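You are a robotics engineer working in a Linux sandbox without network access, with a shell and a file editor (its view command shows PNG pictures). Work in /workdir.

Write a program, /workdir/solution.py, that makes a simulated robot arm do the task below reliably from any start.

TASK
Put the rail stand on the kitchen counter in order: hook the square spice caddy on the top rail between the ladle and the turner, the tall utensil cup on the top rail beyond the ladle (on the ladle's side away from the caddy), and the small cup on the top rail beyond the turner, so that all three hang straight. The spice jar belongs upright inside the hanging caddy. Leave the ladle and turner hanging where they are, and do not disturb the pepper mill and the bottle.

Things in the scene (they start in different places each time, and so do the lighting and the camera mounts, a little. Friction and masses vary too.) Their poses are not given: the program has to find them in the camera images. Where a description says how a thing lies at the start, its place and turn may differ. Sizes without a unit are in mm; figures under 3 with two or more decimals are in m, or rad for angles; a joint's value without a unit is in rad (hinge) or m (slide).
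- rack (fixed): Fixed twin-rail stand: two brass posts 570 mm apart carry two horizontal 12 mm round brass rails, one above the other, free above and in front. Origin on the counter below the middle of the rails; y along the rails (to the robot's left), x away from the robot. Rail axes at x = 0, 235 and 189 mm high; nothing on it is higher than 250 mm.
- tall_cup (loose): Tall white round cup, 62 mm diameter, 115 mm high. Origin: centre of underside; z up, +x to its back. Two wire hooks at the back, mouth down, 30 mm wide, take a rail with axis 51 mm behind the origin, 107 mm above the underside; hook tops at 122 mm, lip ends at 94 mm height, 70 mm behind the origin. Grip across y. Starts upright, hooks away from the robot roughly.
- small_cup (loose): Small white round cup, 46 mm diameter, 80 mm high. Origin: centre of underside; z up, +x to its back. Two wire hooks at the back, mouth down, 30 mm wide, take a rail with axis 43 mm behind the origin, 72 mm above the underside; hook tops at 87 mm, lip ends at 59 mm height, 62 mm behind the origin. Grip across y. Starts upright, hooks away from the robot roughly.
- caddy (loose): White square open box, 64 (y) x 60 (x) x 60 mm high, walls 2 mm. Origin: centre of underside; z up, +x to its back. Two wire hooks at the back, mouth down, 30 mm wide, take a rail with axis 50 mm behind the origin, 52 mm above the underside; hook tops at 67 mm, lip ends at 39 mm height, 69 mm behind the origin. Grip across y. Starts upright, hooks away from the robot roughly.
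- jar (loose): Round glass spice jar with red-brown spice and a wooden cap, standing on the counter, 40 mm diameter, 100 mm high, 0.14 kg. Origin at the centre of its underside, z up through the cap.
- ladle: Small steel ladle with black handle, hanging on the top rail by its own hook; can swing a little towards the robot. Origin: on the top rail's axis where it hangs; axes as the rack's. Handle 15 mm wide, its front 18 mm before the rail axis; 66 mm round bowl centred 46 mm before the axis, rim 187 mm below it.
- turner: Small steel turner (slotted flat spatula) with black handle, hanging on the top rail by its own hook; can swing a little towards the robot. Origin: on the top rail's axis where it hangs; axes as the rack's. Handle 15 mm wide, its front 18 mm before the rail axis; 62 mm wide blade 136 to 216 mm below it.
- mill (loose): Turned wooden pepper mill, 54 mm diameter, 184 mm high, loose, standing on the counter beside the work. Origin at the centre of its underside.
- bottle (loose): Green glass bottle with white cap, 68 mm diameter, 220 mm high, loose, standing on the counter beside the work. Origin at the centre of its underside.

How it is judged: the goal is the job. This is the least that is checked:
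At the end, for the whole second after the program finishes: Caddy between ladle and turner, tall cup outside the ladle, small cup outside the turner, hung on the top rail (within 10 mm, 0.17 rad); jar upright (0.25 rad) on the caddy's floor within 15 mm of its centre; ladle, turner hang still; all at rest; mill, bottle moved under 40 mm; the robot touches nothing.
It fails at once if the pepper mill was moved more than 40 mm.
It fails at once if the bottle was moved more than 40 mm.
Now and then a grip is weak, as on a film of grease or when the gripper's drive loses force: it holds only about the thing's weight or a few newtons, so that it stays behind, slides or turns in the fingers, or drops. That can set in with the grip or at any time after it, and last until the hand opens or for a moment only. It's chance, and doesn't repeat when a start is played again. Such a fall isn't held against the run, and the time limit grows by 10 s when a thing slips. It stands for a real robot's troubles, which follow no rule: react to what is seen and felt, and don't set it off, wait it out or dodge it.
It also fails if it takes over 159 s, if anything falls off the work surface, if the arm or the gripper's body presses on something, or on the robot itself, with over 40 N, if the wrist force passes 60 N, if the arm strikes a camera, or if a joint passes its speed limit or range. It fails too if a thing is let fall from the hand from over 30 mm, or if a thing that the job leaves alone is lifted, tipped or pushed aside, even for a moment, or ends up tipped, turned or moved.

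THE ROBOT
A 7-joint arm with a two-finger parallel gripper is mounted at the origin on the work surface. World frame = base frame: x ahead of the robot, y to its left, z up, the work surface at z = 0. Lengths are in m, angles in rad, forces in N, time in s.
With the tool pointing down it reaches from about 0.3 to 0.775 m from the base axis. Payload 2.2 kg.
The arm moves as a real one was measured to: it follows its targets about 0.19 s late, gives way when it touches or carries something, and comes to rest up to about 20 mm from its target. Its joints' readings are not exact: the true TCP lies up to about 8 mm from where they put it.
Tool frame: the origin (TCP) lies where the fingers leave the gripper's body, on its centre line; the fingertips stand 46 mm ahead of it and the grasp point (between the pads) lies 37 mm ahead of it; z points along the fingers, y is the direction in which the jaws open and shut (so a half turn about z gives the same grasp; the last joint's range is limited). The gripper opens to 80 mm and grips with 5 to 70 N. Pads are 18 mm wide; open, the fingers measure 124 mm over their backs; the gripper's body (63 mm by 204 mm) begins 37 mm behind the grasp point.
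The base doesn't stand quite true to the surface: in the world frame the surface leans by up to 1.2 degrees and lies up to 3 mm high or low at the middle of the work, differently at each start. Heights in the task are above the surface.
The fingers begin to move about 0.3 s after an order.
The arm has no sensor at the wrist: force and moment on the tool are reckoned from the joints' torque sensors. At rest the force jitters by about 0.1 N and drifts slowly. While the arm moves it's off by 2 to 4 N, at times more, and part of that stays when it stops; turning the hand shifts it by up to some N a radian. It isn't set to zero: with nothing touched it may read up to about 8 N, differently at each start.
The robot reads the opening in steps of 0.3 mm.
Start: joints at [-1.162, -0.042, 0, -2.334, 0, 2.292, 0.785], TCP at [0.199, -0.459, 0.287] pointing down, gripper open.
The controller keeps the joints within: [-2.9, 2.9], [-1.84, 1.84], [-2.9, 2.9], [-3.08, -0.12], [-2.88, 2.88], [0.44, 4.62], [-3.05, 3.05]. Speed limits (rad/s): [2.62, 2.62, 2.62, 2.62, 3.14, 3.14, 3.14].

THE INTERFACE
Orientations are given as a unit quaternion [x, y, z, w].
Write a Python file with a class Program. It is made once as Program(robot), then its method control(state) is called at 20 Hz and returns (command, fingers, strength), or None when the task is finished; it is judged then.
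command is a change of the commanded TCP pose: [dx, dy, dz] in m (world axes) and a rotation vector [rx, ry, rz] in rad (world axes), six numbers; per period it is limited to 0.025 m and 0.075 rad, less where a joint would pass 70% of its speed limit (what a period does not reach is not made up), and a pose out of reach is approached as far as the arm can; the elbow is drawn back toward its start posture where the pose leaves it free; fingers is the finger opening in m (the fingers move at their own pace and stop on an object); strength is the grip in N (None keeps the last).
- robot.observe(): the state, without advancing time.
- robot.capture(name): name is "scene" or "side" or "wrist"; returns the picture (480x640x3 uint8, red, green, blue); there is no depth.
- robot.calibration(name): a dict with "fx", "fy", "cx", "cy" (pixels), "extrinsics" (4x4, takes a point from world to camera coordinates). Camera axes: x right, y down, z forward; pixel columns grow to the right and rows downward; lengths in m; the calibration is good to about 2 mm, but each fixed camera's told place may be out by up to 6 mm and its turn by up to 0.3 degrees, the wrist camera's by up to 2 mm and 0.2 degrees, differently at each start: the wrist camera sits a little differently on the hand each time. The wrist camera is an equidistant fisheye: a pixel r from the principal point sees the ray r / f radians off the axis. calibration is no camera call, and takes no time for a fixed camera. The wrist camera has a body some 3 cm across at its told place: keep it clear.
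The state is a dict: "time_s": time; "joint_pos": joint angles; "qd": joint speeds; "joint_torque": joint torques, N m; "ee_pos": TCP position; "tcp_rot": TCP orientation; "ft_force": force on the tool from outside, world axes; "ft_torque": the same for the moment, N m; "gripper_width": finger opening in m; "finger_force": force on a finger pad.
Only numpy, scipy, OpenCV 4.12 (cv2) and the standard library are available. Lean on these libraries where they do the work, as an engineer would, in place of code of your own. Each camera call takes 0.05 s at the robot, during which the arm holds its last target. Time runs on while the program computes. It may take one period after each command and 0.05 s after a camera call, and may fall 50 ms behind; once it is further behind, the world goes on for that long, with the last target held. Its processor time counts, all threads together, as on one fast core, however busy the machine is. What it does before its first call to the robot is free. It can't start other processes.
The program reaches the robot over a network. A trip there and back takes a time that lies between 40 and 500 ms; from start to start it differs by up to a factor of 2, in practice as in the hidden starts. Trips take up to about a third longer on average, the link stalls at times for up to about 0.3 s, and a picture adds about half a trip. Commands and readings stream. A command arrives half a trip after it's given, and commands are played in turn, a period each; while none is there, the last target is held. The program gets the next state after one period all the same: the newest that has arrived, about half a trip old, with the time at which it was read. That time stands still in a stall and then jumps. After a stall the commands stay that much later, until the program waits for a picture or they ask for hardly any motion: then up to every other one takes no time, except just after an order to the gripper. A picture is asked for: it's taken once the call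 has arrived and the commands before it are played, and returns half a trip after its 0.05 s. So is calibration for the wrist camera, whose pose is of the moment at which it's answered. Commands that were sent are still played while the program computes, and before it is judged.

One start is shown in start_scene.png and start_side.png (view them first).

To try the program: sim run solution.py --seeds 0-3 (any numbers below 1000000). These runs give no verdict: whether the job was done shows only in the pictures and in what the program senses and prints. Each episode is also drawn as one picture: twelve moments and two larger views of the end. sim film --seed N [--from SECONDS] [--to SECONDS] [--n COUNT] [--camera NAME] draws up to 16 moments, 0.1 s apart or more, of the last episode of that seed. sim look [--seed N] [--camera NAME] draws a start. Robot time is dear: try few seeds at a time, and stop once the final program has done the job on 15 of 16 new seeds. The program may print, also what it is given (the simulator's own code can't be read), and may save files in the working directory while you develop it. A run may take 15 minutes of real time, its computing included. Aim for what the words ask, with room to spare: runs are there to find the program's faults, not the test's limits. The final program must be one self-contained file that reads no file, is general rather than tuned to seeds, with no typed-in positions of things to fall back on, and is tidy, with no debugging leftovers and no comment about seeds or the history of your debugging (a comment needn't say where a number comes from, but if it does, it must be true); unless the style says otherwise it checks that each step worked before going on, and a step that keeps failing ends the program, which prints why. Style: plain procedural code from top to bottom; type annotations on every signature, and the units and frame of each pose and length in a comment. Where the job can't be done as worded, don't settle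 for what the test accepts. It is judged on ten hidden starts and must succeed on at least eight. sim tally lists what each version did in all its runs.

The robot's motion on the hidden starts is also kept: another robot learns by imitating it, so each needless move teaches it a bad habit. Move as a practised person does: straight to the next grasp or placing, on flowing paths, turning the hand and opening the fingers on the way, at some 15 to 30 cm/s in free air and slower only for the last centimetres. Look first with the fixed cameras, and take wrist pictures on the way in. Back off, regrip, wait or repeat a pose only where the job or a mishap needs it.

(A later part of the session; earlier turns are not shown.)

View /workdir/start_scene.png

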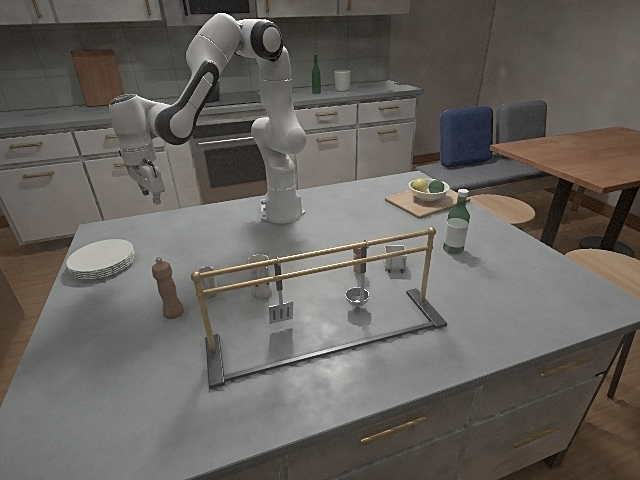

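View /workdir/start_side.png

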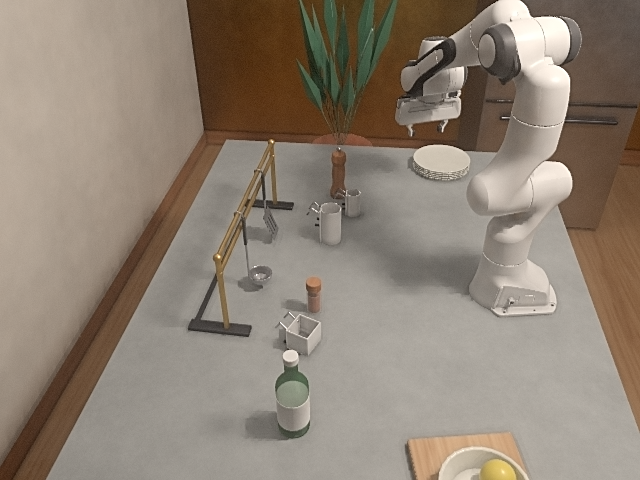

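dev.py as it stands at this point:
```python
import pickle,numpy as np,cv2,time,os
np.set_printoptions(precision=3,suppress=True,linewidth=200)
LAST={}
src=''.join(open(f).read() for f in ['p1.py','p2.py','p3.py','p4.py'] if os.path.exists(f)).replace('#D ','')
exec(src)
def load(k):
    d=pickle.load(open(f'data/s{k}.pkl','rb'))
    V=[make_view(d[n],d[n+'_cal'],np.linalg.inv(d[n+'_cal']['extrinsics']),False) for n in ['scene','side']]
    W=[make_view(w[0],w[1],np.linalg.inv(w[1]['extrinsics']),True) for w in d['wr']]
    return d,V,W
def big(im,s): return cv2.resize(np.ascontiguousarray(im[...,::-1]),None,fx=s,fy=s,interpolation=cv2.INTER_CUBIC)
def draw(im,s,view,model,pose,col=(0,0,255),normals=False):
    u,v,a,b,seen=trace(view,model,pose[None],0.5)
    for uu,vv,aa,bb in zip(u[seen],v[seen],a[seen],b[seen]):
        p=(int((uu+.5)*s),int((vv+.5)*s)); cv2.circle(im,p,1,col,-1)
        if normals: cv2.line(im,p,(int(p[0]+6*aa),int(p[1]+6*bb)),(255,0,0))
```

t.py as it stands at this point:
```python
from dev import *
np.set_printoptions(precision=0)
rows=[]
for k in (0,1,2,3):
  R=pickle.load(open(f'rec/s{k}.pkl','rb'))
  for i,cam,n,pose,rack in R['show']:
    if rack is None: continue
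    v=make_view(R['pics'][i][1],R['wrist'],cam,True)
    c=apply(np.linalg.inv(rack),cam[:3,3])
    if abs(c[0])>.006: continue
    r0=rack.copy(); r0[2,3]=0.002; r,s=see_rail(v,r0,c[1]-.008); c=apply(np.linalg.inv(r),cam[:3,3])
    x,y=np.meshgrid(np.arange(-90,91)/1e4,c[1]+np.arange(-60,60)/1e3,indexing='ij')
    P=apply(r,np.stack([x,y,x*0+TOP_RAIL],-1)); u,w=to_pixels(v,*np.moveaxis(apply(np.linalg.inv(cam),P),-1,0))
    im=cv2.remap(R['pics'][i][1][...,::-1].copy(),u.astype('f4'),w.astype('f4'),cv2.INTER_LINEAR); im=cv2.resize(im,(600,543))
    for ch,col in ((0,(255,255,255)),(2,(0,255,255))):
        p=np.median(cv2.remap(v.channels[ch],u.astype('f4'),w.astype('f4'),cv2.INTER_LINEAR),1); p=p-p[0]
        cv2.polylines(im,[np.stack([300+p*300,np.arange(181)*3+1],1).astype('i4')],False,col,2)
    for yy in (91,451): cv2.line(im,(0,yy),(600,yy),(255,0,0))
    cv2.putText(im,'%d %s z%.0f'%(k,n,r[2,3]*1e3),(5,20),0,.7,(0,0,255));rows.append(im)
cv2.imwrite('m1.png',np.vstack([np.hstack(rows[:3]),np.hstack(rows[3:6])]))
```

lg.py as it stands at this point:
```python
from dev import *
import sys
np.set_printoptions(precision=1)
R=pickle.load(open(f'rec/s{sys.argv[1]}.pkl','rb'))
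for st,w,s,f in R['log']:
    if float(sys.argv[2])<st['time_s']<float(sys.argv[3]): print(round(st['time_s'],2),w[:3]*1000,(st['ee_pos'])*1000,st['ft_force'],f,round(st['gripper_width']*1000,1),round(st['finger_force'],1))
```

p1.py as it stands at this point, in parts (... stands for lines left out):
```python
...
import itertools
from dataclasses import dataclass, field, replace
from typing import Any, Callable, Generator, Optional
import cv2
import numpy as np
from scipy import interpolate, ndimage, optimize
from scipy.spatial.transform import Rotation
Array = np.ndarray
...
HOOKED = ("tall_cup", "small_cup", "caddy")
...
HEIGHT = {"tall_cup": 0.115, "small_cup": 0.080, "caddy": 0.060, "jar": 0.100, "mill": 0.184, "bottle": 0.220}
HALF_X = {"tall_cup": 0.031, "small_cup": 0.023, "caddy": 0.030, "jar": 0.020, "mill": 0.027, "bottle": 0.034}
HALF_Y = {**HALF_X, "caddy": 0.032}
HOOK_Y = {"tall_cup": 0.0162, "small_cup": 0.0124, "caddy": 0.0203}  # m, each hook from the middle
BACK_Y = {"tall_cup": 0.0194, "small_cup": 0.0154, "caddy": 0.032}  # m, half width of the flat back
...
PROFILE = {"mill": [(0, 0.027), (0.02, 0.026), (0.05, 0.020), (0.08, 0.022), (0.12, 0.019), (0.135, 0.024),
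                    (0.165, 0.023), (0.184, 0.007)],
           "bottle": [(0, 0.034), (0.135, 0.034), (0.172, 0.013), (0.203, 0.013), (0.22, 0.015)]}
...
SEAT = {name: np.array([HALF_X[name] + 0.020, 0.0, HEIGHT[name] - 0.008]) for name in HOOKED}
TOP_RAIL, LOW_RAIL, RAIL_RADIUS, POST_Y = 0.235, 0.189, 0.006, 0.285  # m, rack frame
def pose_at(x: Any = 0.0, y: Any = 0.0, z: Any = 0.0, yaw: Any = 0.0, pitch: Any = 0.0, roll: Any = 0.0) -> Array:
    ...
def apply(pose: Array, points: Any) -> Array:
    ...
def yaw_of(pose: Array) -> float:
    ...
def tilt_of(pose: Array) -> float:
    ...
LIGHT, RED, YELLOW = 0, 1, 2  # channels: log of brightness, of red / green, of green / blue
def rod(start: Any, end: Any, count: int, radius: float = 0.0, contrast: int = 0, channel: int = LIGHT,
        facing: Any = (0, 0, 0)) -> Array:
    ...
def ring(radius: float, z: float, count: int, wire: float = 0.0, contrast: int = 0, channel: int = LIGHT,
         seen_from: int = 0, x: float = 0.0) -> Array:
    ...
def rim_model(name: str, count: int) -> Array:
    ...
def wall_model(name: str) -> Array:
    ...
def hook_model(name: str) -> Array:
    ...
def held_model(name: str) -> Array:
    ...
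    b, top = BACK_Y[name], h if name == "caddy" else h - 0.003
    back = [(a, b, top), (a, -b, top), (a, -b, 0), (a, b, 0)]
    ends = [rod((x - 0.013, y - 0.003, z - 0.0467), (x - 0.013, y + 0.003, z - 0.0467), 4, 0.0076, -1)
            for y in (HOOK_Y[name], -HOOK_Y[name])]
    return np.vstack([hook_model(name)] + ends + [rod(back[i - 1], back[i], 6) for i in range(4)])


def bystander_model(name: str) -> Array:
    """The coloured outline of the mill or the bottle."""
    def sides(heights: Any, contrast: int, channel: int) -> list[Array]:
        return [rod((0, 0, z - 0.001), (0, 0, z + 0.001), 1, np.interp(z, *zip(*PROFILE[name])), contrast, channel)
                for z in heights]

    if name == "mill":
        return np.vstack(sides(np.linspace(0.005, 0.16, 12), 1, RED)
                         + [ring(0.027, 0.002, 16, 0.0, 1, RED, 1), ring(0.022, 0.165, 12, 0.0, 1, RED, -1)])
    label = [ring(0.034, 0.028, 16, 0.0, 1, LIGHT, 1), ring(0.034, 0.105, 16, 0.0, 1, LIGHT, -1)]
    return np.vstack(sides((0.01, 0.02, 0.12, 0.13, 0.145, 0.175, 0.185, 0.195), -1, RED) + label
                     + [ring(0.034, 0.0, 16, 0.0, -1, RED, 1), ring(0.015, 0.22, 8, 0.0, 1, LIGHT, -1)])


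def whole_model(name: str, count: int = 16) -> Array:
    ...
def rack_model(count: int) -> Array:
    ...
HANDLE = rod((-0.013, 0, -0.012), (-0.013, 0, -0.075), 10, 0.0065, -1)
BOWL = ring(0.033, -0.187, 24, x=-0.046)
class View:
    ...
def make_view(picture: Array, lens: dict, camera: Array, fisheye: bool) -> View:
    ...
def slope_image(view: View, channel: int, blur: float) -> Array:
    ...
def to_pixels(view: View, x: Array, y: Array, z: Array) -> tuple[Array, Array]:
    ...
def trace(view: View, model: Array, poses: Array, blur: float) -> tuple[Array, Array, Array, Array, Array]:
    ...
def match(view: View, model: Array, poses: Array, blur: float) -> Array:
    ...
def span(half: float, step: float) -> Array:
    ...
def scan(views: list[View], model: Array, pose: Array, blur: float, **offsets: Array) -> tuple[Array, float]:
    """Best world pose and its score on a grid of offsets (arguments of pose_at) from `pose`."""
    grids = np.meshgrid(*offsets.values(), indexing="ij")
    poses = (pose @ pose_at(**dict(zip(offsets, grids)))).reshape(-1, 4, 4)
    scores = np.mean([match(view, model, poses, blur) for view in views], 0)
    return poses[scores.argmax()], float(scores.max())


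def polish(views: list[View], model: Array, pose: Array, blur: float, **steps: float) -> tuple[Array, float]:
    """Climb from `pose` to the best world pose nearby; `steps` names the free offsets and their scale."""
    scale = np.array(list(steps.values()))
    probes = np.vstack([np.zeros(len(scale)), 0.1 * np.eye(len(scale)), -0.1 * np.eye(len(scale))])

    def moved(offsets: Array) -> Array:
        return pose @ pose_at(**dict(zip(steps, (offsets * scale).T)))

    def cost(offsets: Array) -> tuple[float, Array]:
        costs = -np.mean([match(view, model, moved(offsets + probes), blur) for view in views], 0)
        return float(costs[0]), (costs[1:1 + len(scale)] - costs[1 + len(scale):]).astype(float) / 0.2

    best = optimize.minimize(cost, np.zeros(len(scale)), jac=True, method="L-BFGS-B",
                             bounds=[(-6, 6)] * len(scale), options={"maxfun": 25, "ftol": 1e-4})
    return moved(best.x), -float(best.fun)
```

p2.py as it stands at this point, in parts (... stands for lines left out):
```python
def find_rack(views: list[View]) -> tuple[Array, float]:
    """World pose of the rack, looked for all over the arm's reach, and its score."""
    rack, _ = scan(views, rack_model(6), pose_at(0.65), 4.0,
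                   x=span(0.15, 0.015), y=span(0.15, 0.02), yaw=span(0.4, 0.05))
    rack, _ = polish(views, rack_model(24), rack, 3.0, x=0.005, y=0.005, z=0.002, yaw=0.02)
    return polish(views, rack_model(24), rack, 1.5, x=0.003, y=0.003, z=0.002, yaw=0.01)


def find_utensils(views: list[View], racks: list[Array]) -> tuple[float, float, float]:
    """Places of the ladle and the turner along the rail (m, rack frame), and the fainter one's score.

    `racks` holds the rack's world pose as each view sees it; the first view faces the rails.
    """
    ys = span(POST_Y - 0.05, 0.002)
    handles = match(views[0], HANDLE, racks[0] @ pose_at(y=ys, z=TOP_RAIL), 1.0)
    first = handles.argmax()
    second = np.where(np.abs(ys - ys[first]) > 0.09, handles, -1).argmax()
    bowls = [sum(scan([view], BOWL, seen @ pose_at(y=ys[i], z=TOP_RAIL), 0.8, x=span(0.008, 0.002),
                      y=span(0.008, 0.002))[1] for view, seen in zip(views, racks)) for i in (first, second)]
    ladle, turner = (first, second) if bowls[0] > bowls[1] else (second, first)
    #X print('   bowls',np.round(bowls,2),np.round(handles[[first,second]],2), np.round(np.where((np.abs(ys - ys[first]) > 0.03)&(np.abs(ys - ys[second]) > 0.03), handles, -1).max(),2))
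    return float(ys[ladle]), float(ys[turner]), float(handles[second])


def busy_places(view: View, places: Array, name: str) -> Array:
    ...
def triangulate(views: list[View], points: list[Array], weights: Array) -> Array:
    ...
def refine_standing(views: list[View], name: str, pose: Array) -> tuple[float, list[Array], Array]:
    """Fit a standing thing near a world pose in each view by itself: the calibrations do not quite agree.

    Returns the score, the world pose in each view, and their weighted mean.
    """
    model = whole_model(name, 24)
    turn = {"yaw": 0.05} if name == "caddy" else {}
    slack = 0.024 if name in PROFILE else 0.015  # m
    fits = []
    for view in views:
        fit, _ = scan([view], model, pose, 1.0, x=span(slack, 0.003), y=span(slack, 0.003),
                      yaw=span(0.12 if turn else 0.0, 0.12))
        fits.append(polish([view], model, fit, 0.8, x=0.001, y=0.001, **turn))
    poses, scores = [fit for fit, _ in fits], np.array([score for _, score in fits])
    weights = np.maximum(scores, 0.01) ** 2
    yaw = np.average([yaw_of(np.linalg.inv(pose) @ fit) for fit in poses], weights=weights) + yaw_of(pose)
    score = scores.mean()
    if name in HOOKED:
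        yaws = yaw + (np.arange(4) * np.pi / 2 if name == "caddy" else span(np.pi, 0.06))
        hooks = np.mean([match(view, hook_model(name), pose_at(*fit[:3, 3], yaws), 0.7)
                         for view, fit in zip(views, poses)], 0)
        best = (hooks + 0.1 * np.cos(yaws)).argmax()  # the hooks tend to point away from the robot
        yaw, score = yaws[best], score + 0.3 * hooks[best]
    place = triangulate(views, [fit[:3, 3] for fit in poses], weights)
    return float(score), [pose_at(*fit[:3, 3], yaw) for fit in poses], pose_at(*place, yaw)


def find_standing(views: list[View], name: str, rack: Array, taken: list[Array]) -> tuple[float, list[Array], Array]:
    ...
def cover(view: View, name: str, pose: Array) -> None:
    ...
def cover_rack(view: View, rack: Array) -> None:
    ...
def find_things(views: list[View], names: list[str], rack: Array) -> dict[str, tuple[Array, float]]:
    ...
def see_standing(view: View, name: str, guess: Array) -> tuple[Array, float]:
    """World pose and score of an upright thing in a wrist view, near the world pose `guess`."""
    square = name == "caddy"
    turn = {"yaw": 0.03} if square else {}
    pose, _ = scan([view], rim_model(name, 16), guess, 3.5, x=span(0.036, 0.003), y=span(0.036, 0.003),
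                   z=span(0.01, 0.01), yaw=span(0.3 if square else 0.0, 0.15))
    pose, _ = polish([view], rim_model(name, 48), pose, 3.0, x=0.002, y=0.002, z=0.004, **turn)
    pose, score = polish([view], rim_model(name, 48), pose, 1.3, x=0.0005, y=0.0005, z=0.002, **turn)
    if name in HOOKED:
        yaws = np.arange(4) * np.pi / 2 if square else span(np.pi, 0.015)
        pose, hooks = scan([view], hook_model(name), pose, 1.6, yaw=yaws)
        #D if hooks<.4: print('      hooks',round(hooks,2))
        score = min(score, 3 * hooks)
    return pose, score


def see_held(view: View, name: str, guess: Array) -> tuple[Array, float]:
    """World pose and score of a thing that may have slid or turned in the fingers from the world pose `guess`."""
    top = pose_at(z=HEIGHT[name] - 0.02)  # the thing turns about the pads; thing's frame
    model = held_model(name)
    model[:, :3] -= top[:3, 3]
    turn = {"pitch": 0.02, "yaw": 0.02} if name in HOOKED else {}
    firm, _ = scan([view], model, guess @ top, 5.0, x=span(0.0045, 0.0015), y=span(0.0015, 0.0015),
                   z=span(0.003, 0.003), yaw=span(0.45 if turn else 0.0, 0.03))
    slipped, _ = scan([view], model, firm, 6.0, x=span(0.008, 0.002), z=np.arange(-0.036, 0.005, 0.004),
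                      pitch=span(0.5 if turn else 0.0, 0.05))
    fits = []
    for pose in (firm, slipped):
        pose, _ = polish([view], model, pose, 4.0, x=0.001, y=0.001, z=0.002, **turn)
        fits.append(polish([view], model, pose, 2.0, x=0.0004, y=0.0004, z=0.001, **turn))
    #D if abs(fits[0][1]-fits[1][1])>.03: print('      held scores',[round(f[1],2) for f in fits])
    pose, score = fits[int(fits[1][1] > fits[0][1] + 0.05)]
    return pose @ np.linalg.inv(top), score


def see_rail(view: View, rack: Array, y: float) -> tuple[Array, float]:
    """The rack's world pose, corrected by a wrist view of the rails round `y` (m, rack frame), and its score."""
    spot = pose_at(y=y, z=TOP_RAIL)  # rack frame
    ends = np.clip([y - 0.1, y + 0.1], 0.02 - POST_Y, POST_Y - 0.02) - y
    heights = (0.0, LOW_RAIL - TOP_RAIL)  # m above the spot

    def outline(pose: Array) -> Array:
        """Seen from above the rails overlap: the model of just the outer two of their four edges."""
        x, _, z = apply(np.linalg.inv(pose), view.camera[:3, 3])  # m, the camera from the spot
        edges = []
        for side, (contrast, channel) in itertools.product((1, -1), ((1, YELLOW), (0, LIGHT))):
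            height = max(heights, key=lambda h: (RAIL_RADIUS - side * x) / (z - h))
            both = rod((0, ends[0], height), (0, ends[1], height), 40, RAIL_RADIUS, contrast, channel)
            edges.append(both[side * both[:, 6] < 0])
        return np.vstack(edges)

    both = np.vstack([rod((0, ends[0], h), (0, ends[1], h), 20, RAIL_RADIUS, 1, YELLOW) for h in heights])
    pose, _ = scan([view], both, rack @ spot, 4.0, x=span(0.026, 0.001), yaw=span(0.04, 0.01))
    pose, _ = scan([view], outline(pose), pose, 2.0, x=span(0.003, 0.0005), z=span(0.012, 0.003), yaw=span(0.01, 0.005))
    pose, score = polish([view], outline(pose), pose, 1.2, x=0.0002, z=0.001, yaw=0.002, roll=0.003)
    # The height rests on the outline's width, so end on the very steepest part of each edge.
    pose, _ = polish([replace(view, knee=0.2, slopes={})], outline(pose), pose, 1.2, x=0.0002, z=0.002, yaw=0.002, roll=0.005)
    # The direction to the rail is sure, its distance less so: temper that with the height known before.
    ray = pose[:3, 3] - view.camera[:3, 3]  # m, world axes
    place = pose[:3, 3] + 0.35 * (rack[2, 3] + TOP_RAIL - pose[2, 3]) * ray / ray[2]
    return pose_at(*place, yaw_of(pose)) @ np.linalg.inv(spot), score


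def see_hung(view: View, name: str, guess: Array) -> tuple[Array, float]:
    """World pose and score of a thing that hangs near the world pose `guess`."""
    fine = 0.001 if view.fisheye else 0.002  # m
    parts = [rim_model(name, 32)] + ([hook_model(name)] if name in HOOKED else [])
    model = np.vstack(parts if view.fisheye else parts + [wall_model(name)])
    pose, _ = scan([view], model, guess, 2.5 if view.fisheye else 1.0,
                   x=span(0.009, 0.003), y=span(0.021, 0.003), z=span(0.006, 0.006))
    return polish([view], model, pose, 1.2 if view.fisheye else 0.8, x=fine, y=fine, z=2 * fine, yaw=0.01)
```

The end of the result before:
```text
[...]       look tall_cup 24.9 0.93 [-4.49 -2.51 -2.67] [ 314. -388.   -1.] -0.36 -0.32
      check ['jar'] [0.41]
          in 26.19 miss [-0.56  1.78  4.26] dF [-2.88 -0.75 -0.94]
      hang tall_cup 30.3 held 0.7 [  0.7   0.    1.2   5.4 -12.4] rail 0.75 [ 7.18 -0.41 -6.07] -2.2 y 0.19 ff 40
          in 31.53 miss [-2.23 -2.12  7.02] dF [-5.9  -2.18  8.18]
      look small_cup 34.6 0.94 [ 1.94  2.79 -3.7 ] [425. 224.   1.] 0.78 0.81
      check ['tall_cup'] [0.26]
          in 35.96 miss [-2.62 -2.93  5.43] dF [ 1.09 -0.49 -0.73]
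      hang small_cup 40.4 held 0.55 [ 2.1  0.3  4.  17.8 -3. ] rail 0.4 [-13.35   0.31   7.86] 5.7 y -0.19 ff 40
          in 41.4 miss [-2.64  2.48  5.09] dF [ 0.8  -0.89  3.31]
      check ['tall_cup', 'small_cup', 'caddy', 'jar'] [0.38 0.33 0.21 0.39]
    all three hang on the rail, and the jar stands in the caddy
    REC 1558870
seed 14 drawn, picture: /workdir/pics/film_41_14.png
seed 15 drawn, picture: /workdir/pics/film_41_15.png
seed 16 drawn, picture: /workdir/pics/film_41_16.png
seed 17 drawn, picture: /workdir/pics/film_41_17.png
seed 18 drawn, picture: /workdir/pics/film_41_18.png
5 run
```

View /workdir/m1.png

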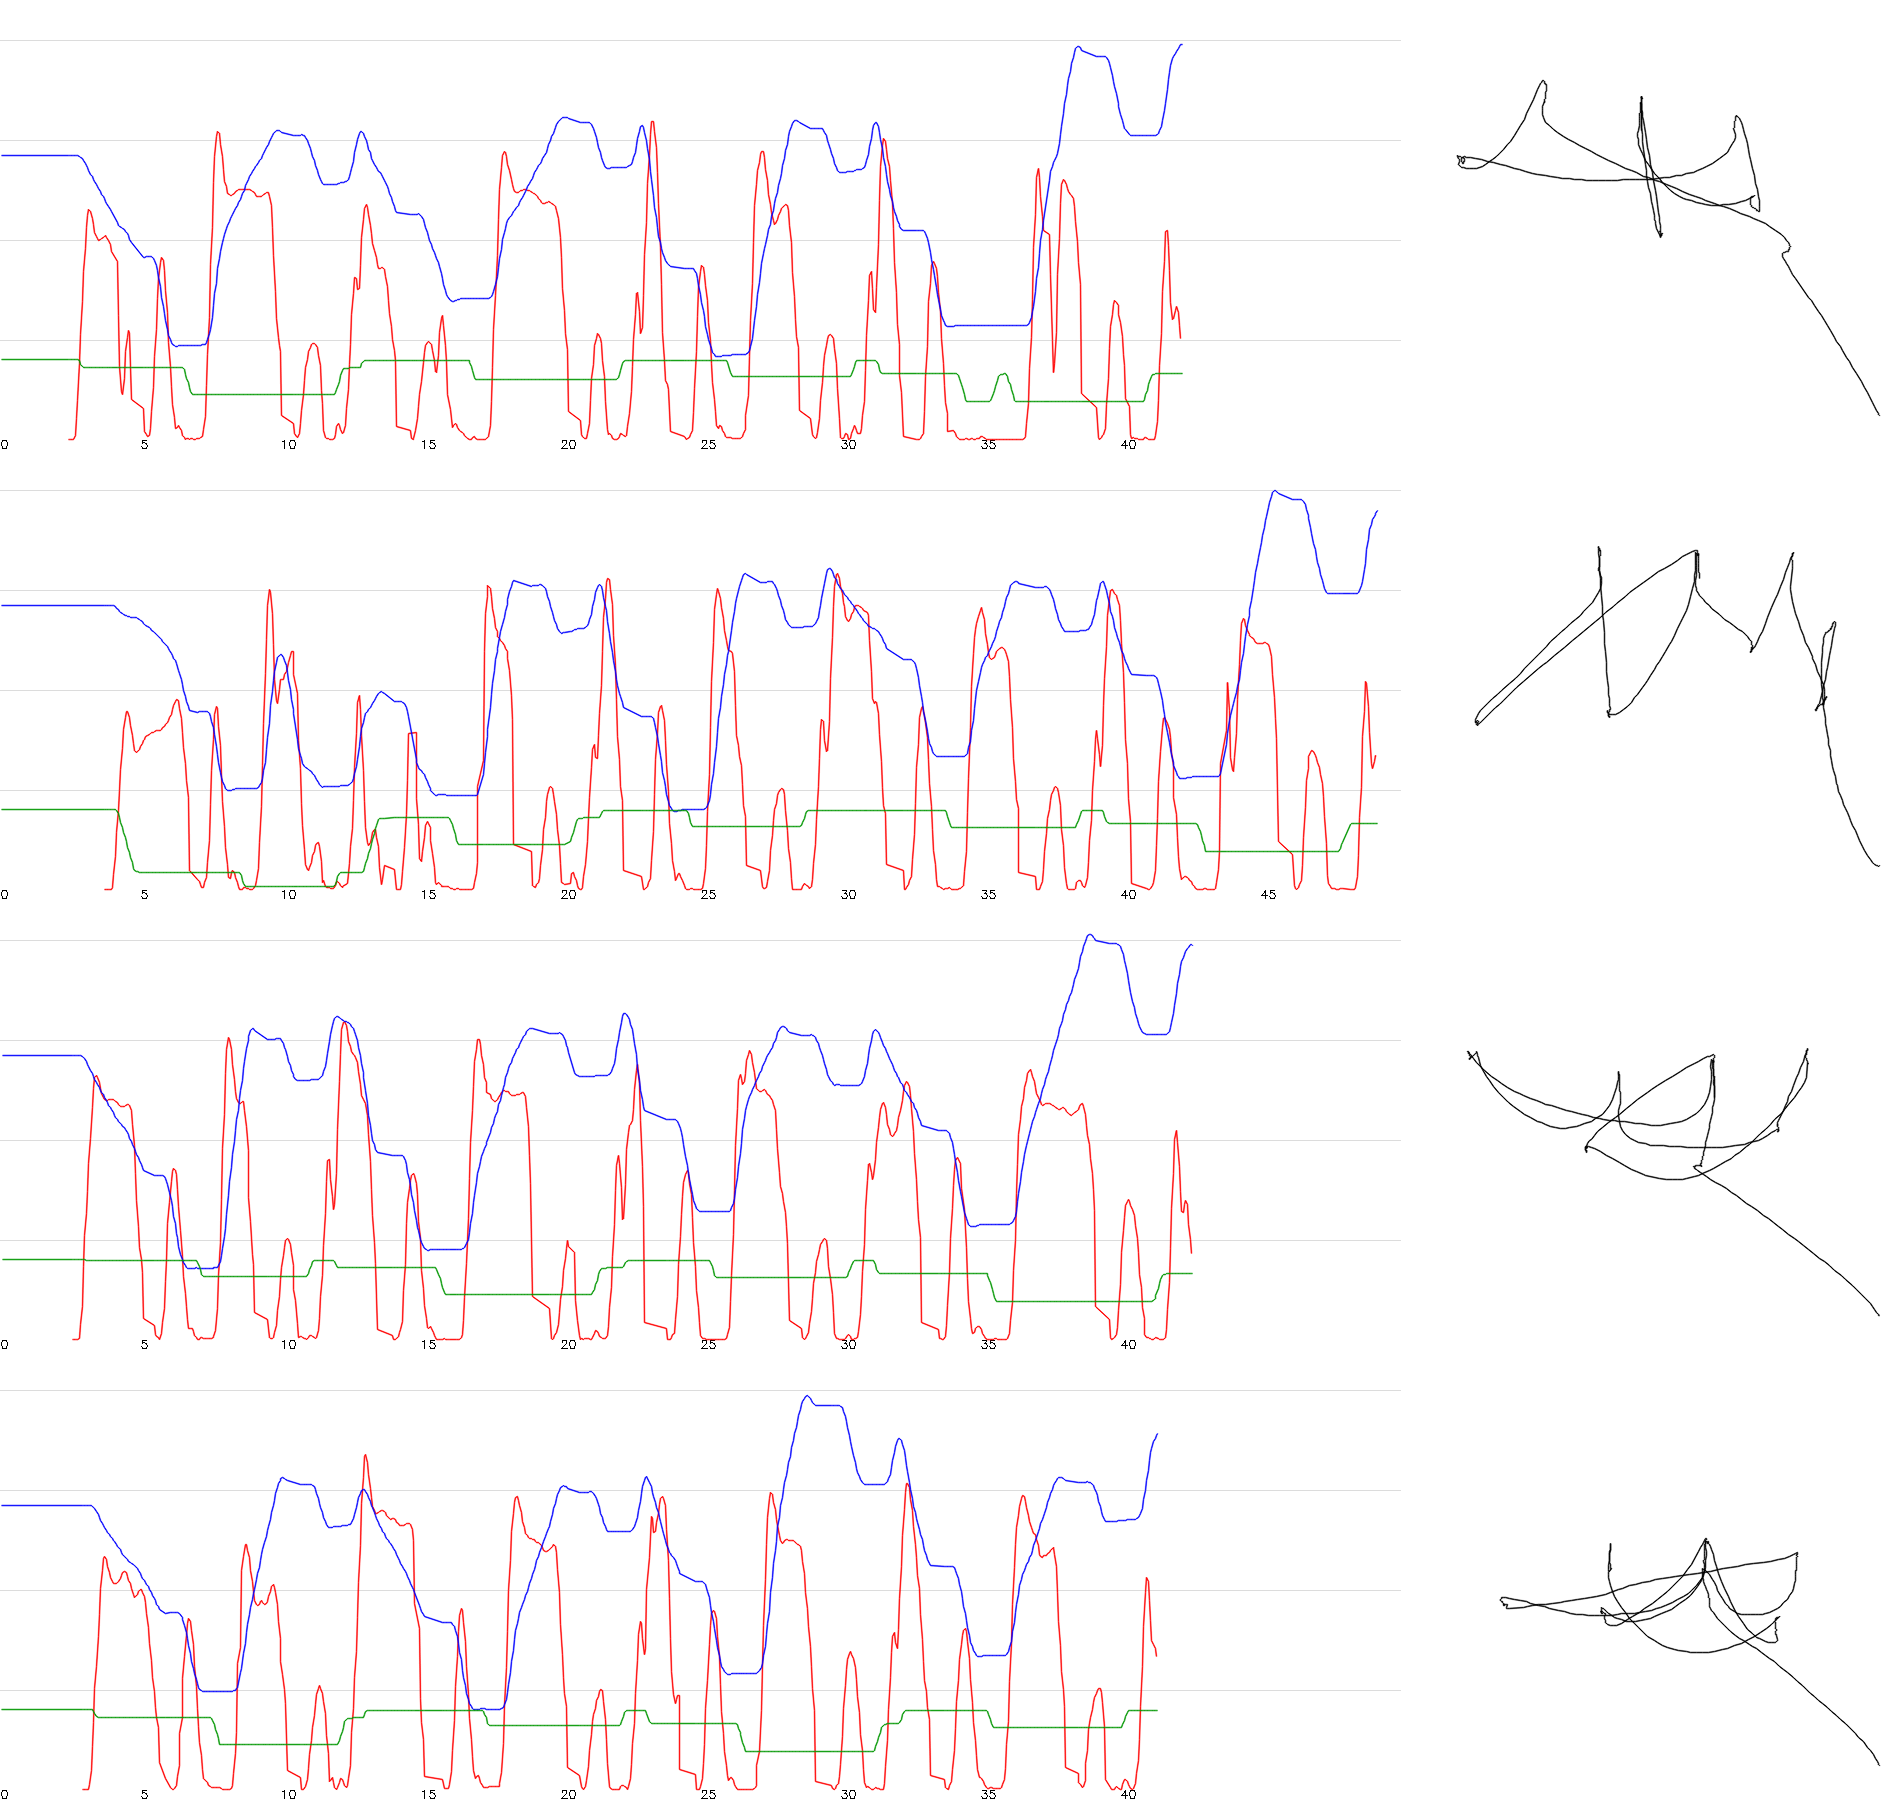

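```bash
cd /workdir; cat > t.py <<'E'
from dev import *
ims=[]
for k,ts in ((15,(15.7,21.3,26.9,40.9,45.8)),(16,(38,42.7)),(18,(40.4,)),(6,(46,))):
  R=pickle.load(open(f'rec/s{k}.pkl','rb'));D={}
  for i,cam,n,pose,rack in R['show']:
    if min(abs(R['pics'][i][2]['time_s']-t) for t in ts)>.3: continue
    v=make_view(R['pics'][i][1],R['wrist'],cam,True);im=D.setdefault(i,big(R['pics'][i][1],1))
    draw(im,1,v,rim_model(n,24),pose)
    if rack is not None: draw(im,1,v,rack_model(60),rack,(255,0,0))
  ims+=list(D.values())
cv2.imwrite('m1.png',np.vstack([np.hstack(ims[i:i+3]) for i in range(0,9,3)]))
E
python3 t.py; python3 lg.py 16 25.3 27.8
```

View /workdir/m1.png

```text
25.35 [379.4 222.2  75.5] [379.3 221.7  75.3] [4.4 2.5 2.4] 0.0 67.6 0.0
25.4 [379.4 222.2  75.5] [379.3 221.8  75.3] [3.7 2.7 2.5] 0.0 63.8 40.0
25.44 [379.4 222.2  76.1] [379.3 221.8  75.3] [3.3 2.4 4.2] 0.0 63.8 40.0
25.5 [379.4 222.2  77.5] [379.3 221.8  75.3] [3.3 2.4 4.3] 0.0 63.8 39.9
25.56 [379.4 222.2  80.3] [379.3 221.9  75.3] [3.6 2.5 4.4] 0.0 63.8 39.9
25.6 [379.5 222.1  84.3] [379.3 221.9  75.3] [3.5 2.7 4.5] 0.0 63.8 39.9
25.62 [379.7 221.9  90. ] [379.3 221.9  75.3] [3.6 2.7 4.6] 0.0 63.8 39.9
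25.69 [380.  221.4  97.2] [379.3 221.9  75.3] [3.4 2.6 4.5] 0.0 63.8 39.9
25.74 [380.8 220.4 105.9] [379.4 222.   75.3] [3.5 2.7 4.5] 0.0 63.8 39.9
25.8 [382.  218.8 115.9] [379.4 222.   75.4] [3.7 2.8 2.6] 0.0 63.8 39.9
25.84 [381.1 220.  107.4] [379.6 222.1  75.4] [3.6 2.9 1.8] 0.0 63.8 25.9
25.89 [380.6 220.5 107.4] [379.9 222.2  75.8] [ 3.9  3.4 -0.7] 0.0 63.8 22.9
25.93 [379.9 221.2 107.4] [380.4 222.4  76.5] [ 4.6  3.6 -0.6] 0.0 63.8 22.6
26.0 [379.5 221.6 106.1] [381.6 222.8  79.6] [ 6.3  3.9 -1.9] 0.0 63.8 22.6
26.05 [379.4 221.7 103.9] [382.7 222.8  83.9] [ 5.8  2.8 -1.7] 0.0 63.8 22.6
26.1 [379.3 221.8 101.3] [384.3 222.8  90.3] [ 3.9  4.  -2.8] 0.0 63.8 22.6
26.12 [379.3 221.8  98.6] [384.8 222.7  92.9] [ 4.7  5.2 -0.4] 0.0 63.8 22.6
26.2 [379.3 221.9  96.1] [388.3 223.7 104.6] [6.9 4.2 1.9] 0.0 63.8 22.6
26.26 [379.3 221.9  93.6] [389.1 224.4 107.8] [5.8 4.5 0.9] 0.0 63.8 22.6
26.3 [379.2 221.9  91.1] [388.7 224.5 107.8] [7.2 5.3 0.7] 0.0 63.8 22.6
26.34 [379.2 221.9  88.6] [387.6 224.3 106.9] [ 6.9  4.2 -0.3] 0.0 63.8 22.6
26.4 [379.2 221.9  86.1] [385.8 223.8 105.2] [ 4.8  4.6 -0.3] 0.0 63.8 22.6
26.44 [379.2 221.9  83.6] [384.8 223.4 104.2] [3.8 4.6 2.6] 0.0 63.8 22.6
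26.5 [379.2 221.9  81.1] [384.4 223.2 103.5] [3.9 4.3 2.4] 0.0 63.8 22.6
26.55 [379.2 221.9  78.6] [384.2 223.1 103. ] [4.8 4.5 3. ] 0.0 63.8 22.6
26.6 [379.2 221.9  76.7] [383.7 222.9 102. ] [5.2 4.1 4.2] 0.0 63.8 22.6
26.66 [379.2 221.9  75.6] [383.  222.6 100.2] [6.6 4.2 3.8] 0.0 63.8 22.6
26.68 [379.2 221.9  75.3] [382.8 222.5  99.6] [6.4 5.9 5. ] 0.0 63.8 22.6
26.72 [379.2 221.9  75.3] [382.2 222.2  97.7] [6.8 5.6 5. ] 0.0 63.8 22.6
26.79 [379.2 221.9  75.3] [381.2 221.8  93.6] [6.6 3.6 5.3] 0.0 63.8 22.6
26.84 [379.2 221.9  75.3] [380.6 221.4  90.5] [8.8 3.5 5.5] 0.0 63.8 22.6
26.89 [379.2 221.9  75.3] [379.9 221.1  87.3] [8.3 5.1 6. ] 0.0 63.8 22.6
26.93 [379.2 221.9  75.3] [379.3 220.8  84.7] [6.7 4.4 3.9] 0.0 63.8 22.6
27.0 [379.2 221.9  75.3] [378.4 220.3  81.3] [5.4 4.  4.2] 0.08 63.8 22.6
27.05 [379.2 221.9  75.3] [377.9 220.1  79.5] [5.5 3.3 3.9] 0.08 63.8 22.6
27.1 [379.2 221.9  75.3] [377.6 219.9  78.5] [5.9 3.1 3.7] 0.08 63.8 22.6
27.15 [379.2 221.9  75.3] [377.5 219.9  78. ] [5.1 2.5 4.8] 0.08 63.8 22.6
27.21 [379.2 221.9  75.3] [377.5 219.9  77.9] [4.6 2.5 5.2] 0.08 63.8 22.6
27.25 [379.2 221.9  75.3] [377.5 219.9  77.8] [4.6 2.4 5.3] 0.08 63.8 22.6
27.27 [379.2 221.9  75.3] [377.5 219.9  77.8] [4.6 2.4 5.2] 0.08 63.8 22.6
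27.35 [379.2 221.9  75.3] [377.5 220.   77.7] [4.4 2.4 5.2] 0.08 63.8 22.6
27.4 [379.2 221.9  75.3] [377.5 220.   77.7] [4.6 2.7 5.1] 0.08 63.8 22.6
27.46 [379.2 221.9  75.3] [377.5 220.   77.6] [4.9 2.5 5.3] 0.08 63.8 22.6
27.49 [379.2 221.9  75.3] [377.5 220.   77.6] [5.1 3.  3.5] 0.08 64.0 6.2
27.53 [379.2 221.9  75.3] [377.3 220.1  77.4] [5.1 3.4 3.6] 0.08 66.0 0.0
27.59 [379.2 221.9  75.9] [376.9 220.4  76.9] [4.5 3.6 3. ] 0.08 70.8 0.0
27.65 [379.2 221.9  77.2] [376.4 220.7  76.2] [5.1 3.  1.5] 0.08 76.2 0.0
27.68 [379.2 221.9  80. ] [376.2 220.8  76. ] [5.1 3.5 0.8] 0.08 77.7 0.0
27.75 [379.2 221.9  84.1] [375.8 221.   75.4] [5.6 4.  2.3] 0.08 79.4 0.0
```

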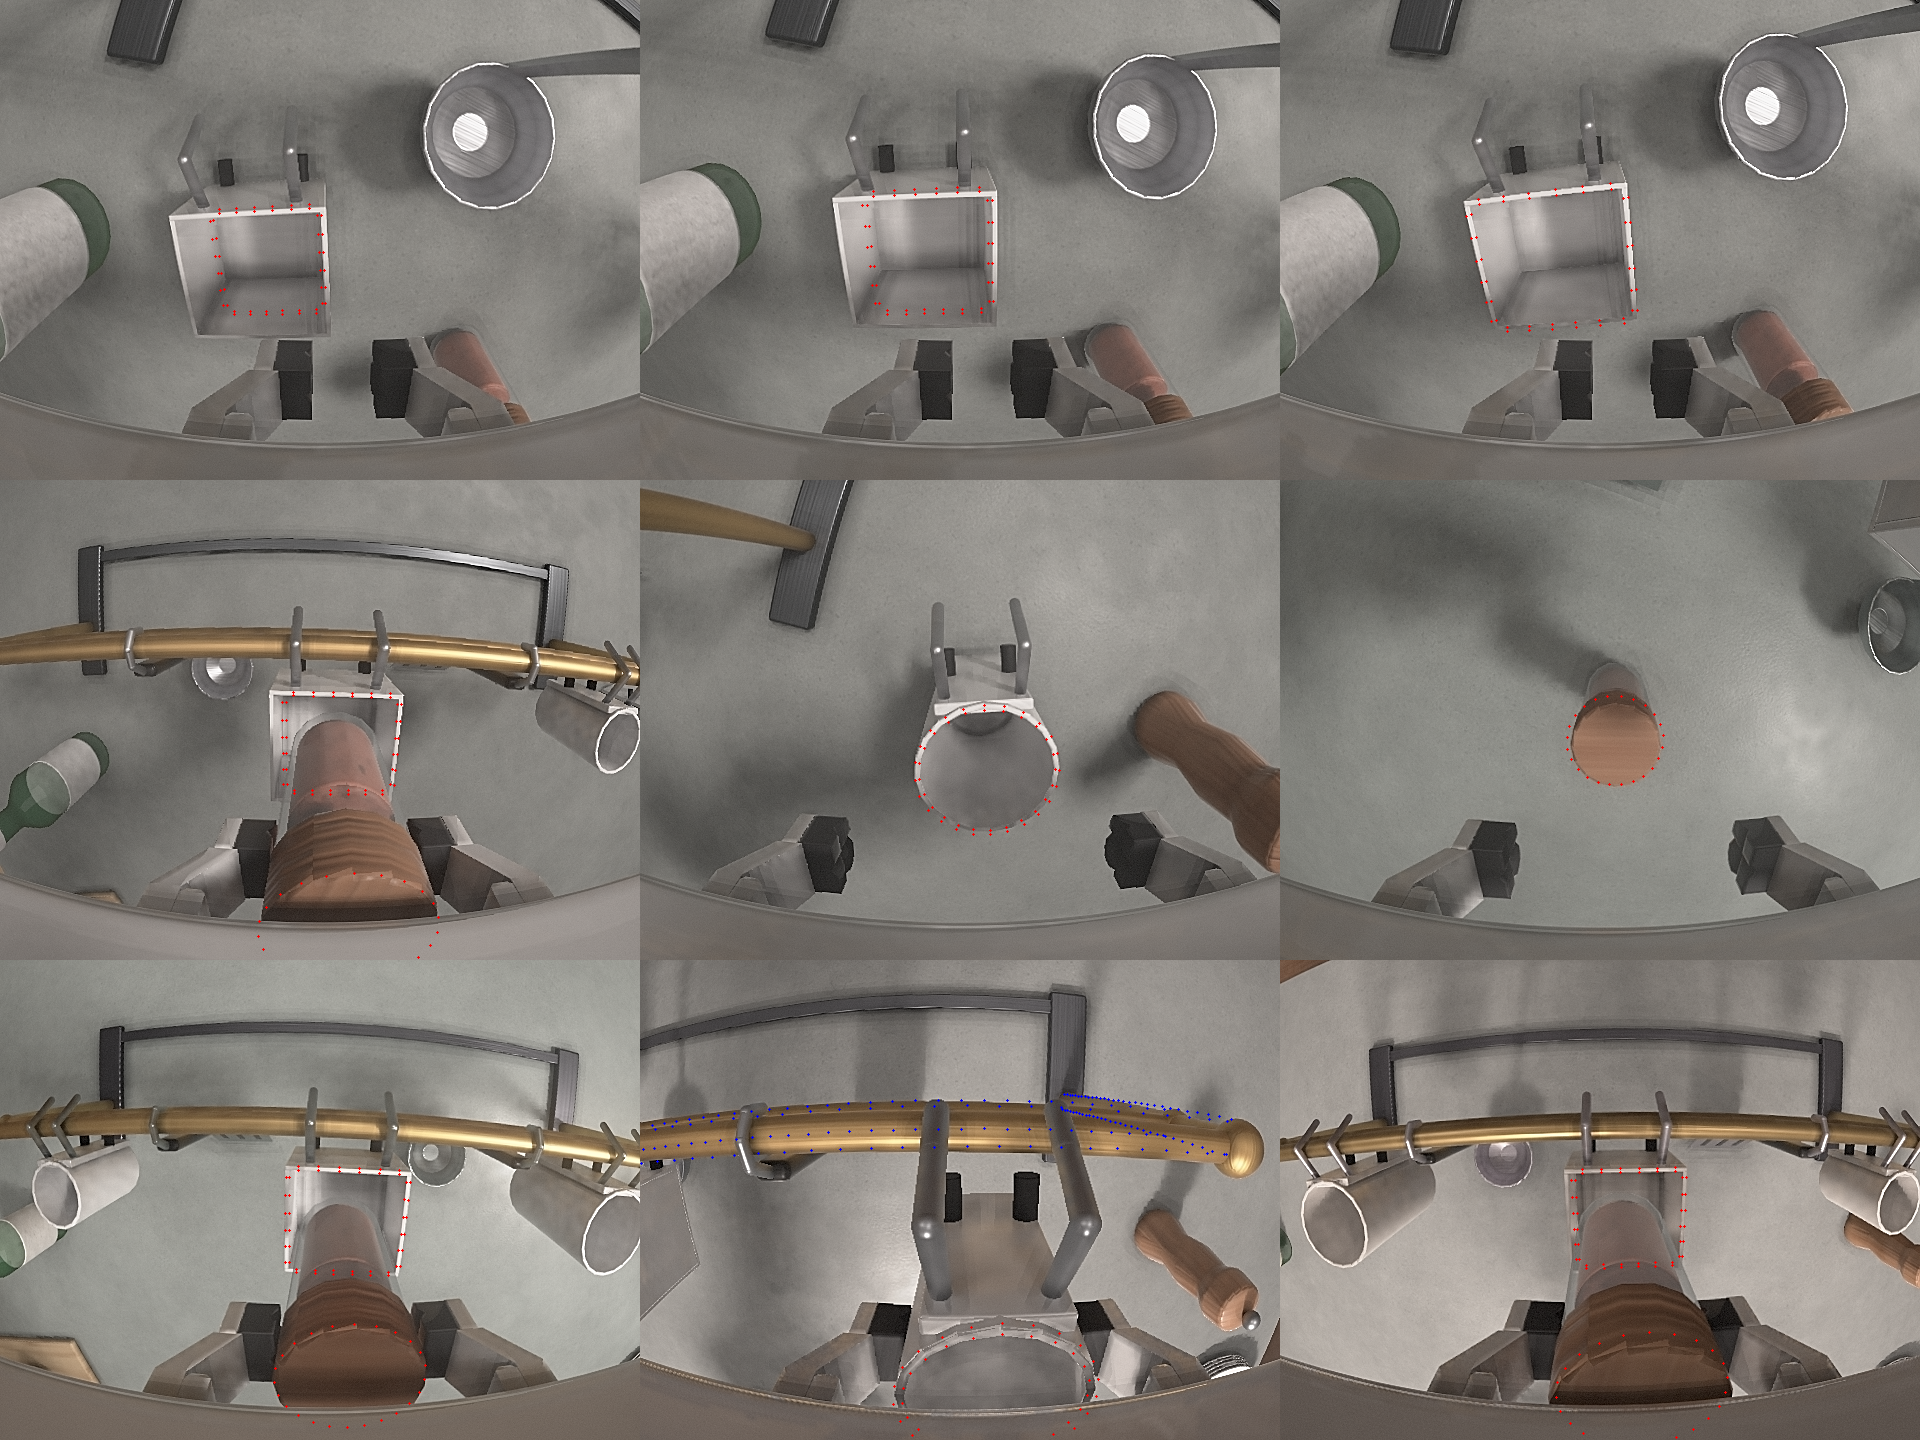

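```bash
cd /workdir; python3 - <<'E'
s=open('p1.py').read()
def rep(a,b):
    global s
    assert a in s,a
    s=s.replace(a,b)
a=s.index('def scan(');b=s.index('def polish(')
s=s[:a]+'''def peaks(views: list[View], model: Array, pose: Array, blur: float, **offsets: Array) -> Array:
    """World poses of the local best fits, best first, on a grid of offsets (arguments of pose_at) from `pose`."""
    poses = pose @ pose_at(**dict(zip(offsets, np.meshgrid(*offsets.values(), indexing="ij"))))
    scores = np.mean([match(view, model, poses, blur) for view in views], 0)
    best = scores == ndimage.maximum_filter(scores, 3)
    return poses[best][np.argsort(-scores[best])]


'''+s[b:]
rep('''def bystander_model''','''def top_model(name: str, count: int) -> Array:
    """The top of a thing from close by, where the hand may shade it and only its outline shows."""
    a, b, h = HALF_X[name], HALF_Y[name], HEIGHT[name]  # m
    if name == "jar":
        return np.vstack([rim_model(name, count), ring(a, h, count, 0.0, 1, LIGHT, 1),
                          ring(a, h - 0.02, count, 0.0, 1, RED, 1), wall_model(name)])
    if name != "caddy":
        return np.vstack([rim_model(name, count), ring(a - 0.0002, h, count)])
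    corners = [(a, b, h), (-a, b, h), (-a, -b, h), (a, -b, h)]
    return np.vstack([rim_model(name, count)] + [rod(corners[i - 1], corners[i], count // 4) for i in range(4)])


def bystander_model''')
open('p1.py','w').write(s)
s=open('p2.py').read()
rep('''    rack, _ = scan(views, rack_model(6), pose_at(0.65), 4.0,
                   x=span(0.15, 0.015), y=span(0.15, 0.02), yaw=span(0.4, 0.05))''','''    rack = peaks(views, rack_model(6), pose_at(0.65), 4.0, x=span(0.15, 0.015), y=span(0.2, 0.02), yaw=span(0.4, 0.05))[0]''')
rep('''    bowls = [sum(scan([view], BOWL, seen @ pose_at(y=ys[i], z=TOP_RAIL), 0.8, x=span(0.008, 0.002),
                      y=span(0.008, 0.002))[1] for view, seen in zip(views, racks)) for i in (first, second)]''','''    play = pose_at(*np.meshgrid(span(0.008, 0.002), span(0.008, 0.002)), TOP_RAIL)
    bowls = [sum(match(view, BOWL, rack @ pose_at(y=ys[i]) @ play, 0.8).max() for view, rack in zip(views, racks))
             for i in (first, second)]''')
rep('''        fit, _ = scan([view], model, pose, 1.0, x=span(slack, 0.003), y=span(slack, 0.003),
                      yaw=span(0.12 if turn else 0.0, 0.12))''','''        fit = peaks([view], model, pose, 1.0, x=span(slack, 0.003), y=span(slack, 0.003),
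                    yaw=span(0.12 if turn else 0.0, 0.12))[0]''')
a=s.index('    square = name == "caddy"');b=s.index('def see_held')
s=s[:a]+'''    square = name == "caddy"
    turn = {"yaw": 0.02} if square else {}
    top = top_model(name, 40)
    starts = peaks([view], top_model(name, 16), guess, 3.0, x=span(0.035, 0.0025), y=span(0.035, 0.0025),
                   z=span(0.008, 0.008), yaw=span(0.24 if square else 0.0, 0.12))
    fits = []
    for pose in starts[:4]:
        pose, _ = polish([view], top, pose, 2.0, x=0.001, y=0.001, z=0.002, **turn)
        if name in HOOKED:
            yaws = np.arange(4) * np.pi / 2 if square else span(np.pi, 0.02)
            pose = peaks([view], hook_model(name), pose, 1.8, yaw=yaws)[0]
            fits.append(polish([view], np.vstack([top, hook_model(name)]), pose, 1.2, x=0.0004, y=0.0004, z=0.001, yaw=0.01))
        else:
            fits.append(polish([view], top, pose, 1.2, x=0.0004, y=0.0004, z=0.001))
    return max(fits, key=lambda fit: fit[1])


'''+s[b:]
rep('''    firm, _ = scan([view], model, guess @ top, 5.0, x=span(0.0045, 0.0015), y=span(0.0015, 0.0015),
                   z=span(0.003, 0.003), yaw=span(0.45 if turn else 0.0, 0.03))
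    slipped, _ = scan([view], model, firm, 6.0, x=span(0.008, 0.002), z=np.arange(-0.036, 0.005, 0.004),
                      pitch=span(0.5 if turn else 0.0, 0.05))
    fits = []
    for pose in (firm, slipped):''','''    firm = peaks([view], model, guess @ top, 5.0, x=span(0.0045, 0.0015), y=span(0.0015, 0.0015),
                 z=span(0.003, 0.003), yaw=span(0.45 if turn else 0.0, 0.03))[0]
    slipped = peaks([view], model, pose_at(*(guess @ top)[:3, 3], yaw_of(firm)), 6.0, x=span(0.008, 0.002),
                    z=np.arange(-0.036, 0.005, 0.004), pitch=span(0.5 if turn else 0.0, 0.05))
    fits = []
    for pose in (firm, *slipped[:2]):''')
rep('''    pose, score = fits[int(fits[1][1] > fits[0][1] + 0.05)]''','''    pose, score = fits[np.argmax([fit[1] for fit in fits] + np.array([0.05, 0, 0])[:len(fits)])]''')
rep('''    pose, _ = scan([view], both, rack @ spot, 4.0, x=span(0.026, 0.001), yaw=span(0.04, 0.01))
    pose, _ = scan([view], outline(pose), pose, 2.0, x=span(0.003, 0.0005), z=span(0.012, 0.003), yaw=span(0.01, 0.005))
    pose, score = polish([view], outline(pose), pose, 1.2, x=0.0002, z=0.001, yaw=0.002, roll=0.003)
''','''    fits = []
    for pose in peaks([view], both, rack @ spot, 4.0, x=span(0.026, 0.001), yaw=span(0.04, 0.01))[:3]:
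        pose = peaks([view], outline(pose), pose, 2.5, x=span(0.005, 0.0005), z=span(0.012, 0.004), yaw=span(0.01, 0.01))[0]
        fits.append(polish([view], outline(pose), pose, 1.2, x=0.0002, z=0.001, yaw=0.002, roll=0.003))
    pose, score = max(fits, key=lambda fit: fit[1])
''')
a=s.index('    fine = 0.001 if view.fisheye')
s=s[:a]+'''    hooks = [hook_model(name)] if name in HOOKED else []
    if view.fisheye:
        model = np.vstack([top_model(name, 32)] + hooks)
        starts = peaks([view], model, guess, 2.0, x=span(0.012, 0.0015), y=span(0.021, 0.0015))
        fits = [polish([view], model, pose, 1.2, x=0.0004, y=0.0004, z=0.0007, yaw=0.01) for pose in starts[:3]]
    else:
        model = np.vstack([whole_model(name, 32)] + hooks)
        starts = peaks([view], model, guess, 1.0, x=span(0.006, 0.003), y=span(0.021, 0.003), z=span(0.004, 0.004))
        fits = [polish([view], model, pose, 0.8, x=0.0005, y=0.0005, z=0.0005, yaw=0.01) for pose in starts[:2]]
    return max(fits, key=lambda fit: fit[1])

'''
open('p2.py','w').write(s)
E
cat > reg.py <<'E'
from dev import *
import glob,re
np.set_printoptions(precision=1); rng=np.random.default_rng(0)
for f in sorted(glob.glob('rec/s*.pkl')):
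  R=pickle.load(open(f,'rb'))
  for j,(i,cam,n,pose,rack) in enumerate(R['show']):
    if R['pics'][i][0]!='wrist': i-=1
    v=make_view(R['pics'][i][1],R['wrist'],cam,True); t=time.process_time()
    if pose[2,3]<.05:
        if pose[2,3]<-.015: continue
        o=[see_standing(v,n,pose@pose_at(*rng.uniform(-1,1,3)*[.015,.015,.007],rng.uniform(-.15,.15))) for _ in range(3)];kind='look'
    elif n=='caddy' and rack is None:
        cover(v,'jar',R['show'][j-1][3]); g=pose.copy(); g[2,3]=.185
        o=[see_hung(v,n,g@pose_at(*rng.uniform(-1,1,3)*[.005,.008,.003])) for _ in range(3)];kind='HUNG'
    elif rack is not None:
        c=apply(np.linalg.inv(rack),cam[:3,3]); r0=rack.copy(); r0[2,3]=0;pose=rack
        o=[see_rail(v,r0@pose_at(*rng.uniform(-1,1,3)*[.012,.005,.006],-.016),c[1]-.008) for _ in range(3)];kind='rail'
        o=[(p@pose_at(y=c[1]),s) for p,s in o];pose=rack@pose_at(y=c[1])
    else: continue
    D=np.array([(p-pose)[:3,3]*1e3 for p,s in o]); sc=[s for p,s in o]
    if kind=='rail': D[:,1]=0
    dy=np.array([yaw_of(np.linalg.inv(pose)@p) for p,s in o])*(n!='jar')
    flag=np.ptp(D,axis=0)[:2].max()>1.5 or np.ptp(D[:,2])>5 or np.abs(D.mean(0)).max()>4 or min(sc)<.5 or np.abs(dy).max()>.05
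    if flag: print(f[4:-4],kind,n,'s %.2f-%.2f'%(min(sc),max(sc)),'mean',D.mean(0),'ptp',np.ptp(D,axis=0),'z %.0f'%(o[0][0][2,3]*1e3),dy*100,'t%.2f'%((time.process_time()-t)/3))
E
export OMP_NUM_THREADS=1 OPENBLAS_NUM_THREADS=1; python3 reg.py
```

```text
s0 rail tall_cup s 0.73-0.77 mean [ 0.1  0.  -5.1] ptp [0.6 0.  2.3] z 1 [0.1 0.1 0.1] t0.17
s0 rail caddy s 0.74-0.79 mean [  0.1   0.  -10.5] ptp [0.1 0.  1.6] z 0 [-0.2 -0.1 -0.2] t0.15
s1 rail caddy s 0.72-0.74 mean [-0.3  0.  -4.2] ptp [0.5 0.  2.6] z -0 [0. 0. 0.] t0.14
s1 look jar s 0.48-0.50 mean [-1.6  0.3 -2.4] ptp [1.8 0.4 2.7] z -3 [-0.  0.  0.] t0.15
s1 rail small_cup s 0.74-0.75 mean [  1.8   0.  -12.4] ptp [1.  0.  2.7] z -2 [-0.1 -0.1 -0.1] t0.13
s14 look jar s 0.43-0.44 mean [0.1 0.  0.1] ptp [0.3 0.5 0.9] z -3 [ 0. -0. -0.] t0.19
s15 HUNG caddy s 0.45-0.47 mean [ 4.3  3.8 17.1] ptp [0.2 0.4 2.3] z 185 [-0.7 -0.9 -0.7] t0.07
s16 look jar s 0.55-0.57 mean [-5.5 -2.5 -9.8] ptp [0.1 0.2 0.4] z 1 [ 0. -0.  0.] t0.16
s16 HUNG caddy s 0.47-0.53 mean [-0.5 -0.3 -1.6] ptp [1.1 1.  3.5] z 186 [ 1.5 -0.  -0.1] t0.09
s17 look jar s 0.38-0.41 mean [ 0.8 -0.   0.9] ptp [1.  0.2 1.3] z 4 [0. 0. 0.] t0.16
s18 look jar s 0.41-0.45 mean [-2.3  1.7 -3.7] ptp [0.9 1.5 2.7] z -0 [-0.  0.  0.] t0.18
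s18 HUNG caddy s 0.39-0.41 mean [-1.5  0.2 -7.8] ptp [0.4 1.9 2.6] z 183 [-2.6  0.  -2.1] t0.06
s2 look caddy s 0.53-0.73 mean [-0.2  0.1  0.2] ptp [1.4 0.9 5. ] z 6 [-0.9 -0.6 -0.9] t0.31
s2 rail caddy s 0.70-0.70 mean [  0.5   0.  -11.9] ptp [0.2 0.  0.7] z -2 [-0.2 -0.3 -0.2] t0.16
s2 HUNG caddy s 0.57-0.57 mean [ -3.3   1.7 -14.1] ptp [0.2 0.1 0.3] z 184 [-1.9 -1.7 -1.8] t0.08
s3 rail tall_cup s 0.77-0.78 mean [-1.7  0.   8.8] ptp [0.3 0.  1.8] z -4 [0.3 0.2 0.2] t0.16
s3 look jar s 0.47-0.48 mean [-0.1  0.1  0.2] ptp [0.3 0.1 0.8] z -7 [ 0. -0. -0.] t0.19
s4 rail caddy s 0.59-0.68 mean [-0.8  0.   5.3] ptp [1.  0.  2.4] z 2 [-0.2 -0.1  0. ] t0.18
s4 look jar s 0.46-0.48 mean [-2.1 -0.  -3. ] ptp [0.4 0.1 0.8] z -4 [-0. -0. -0.] t0.20
s4 HUNG caddy s 0.40-0.44 mean [-0.1  0.1 -0.7] ptp [0.6 0.3 2.8] z 187 [0.2 0.  0.5] t0.08
s5 look jar s 0.37-0.39 mean [-0.1 -0.  -0.1] ptp [0.4 0.1 0.8] z 5 [ 0. -0.  0.] t0.11
s5 HUNG caddy s 0.05-0.05 mean [ 5.8 20.3 12.2] ptp [1.8 1.9 5.1] z 188 [ 1.3  0.  -0.3] t0.04
s6 rail small_cup s 0.75-0.76 mean [-0.   0.  -3.4] ptp [0. 0. 5.] z -4 [-0.1 -0.1 -0. ] t0.10
s6 look jar s 0.58-0.62 mean [ 1.2 -0.1  2. ] ptp [2.2 0.2 3.8] z 1 [-0. -0. -0.] t0.12
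s6 HUNG caddy s 0.41-0.44 mean [ 2.3  2.3 10.3] ptp [1.4 1.3 4.5] z 187 [0.9 0.  0.5] t0.06
```

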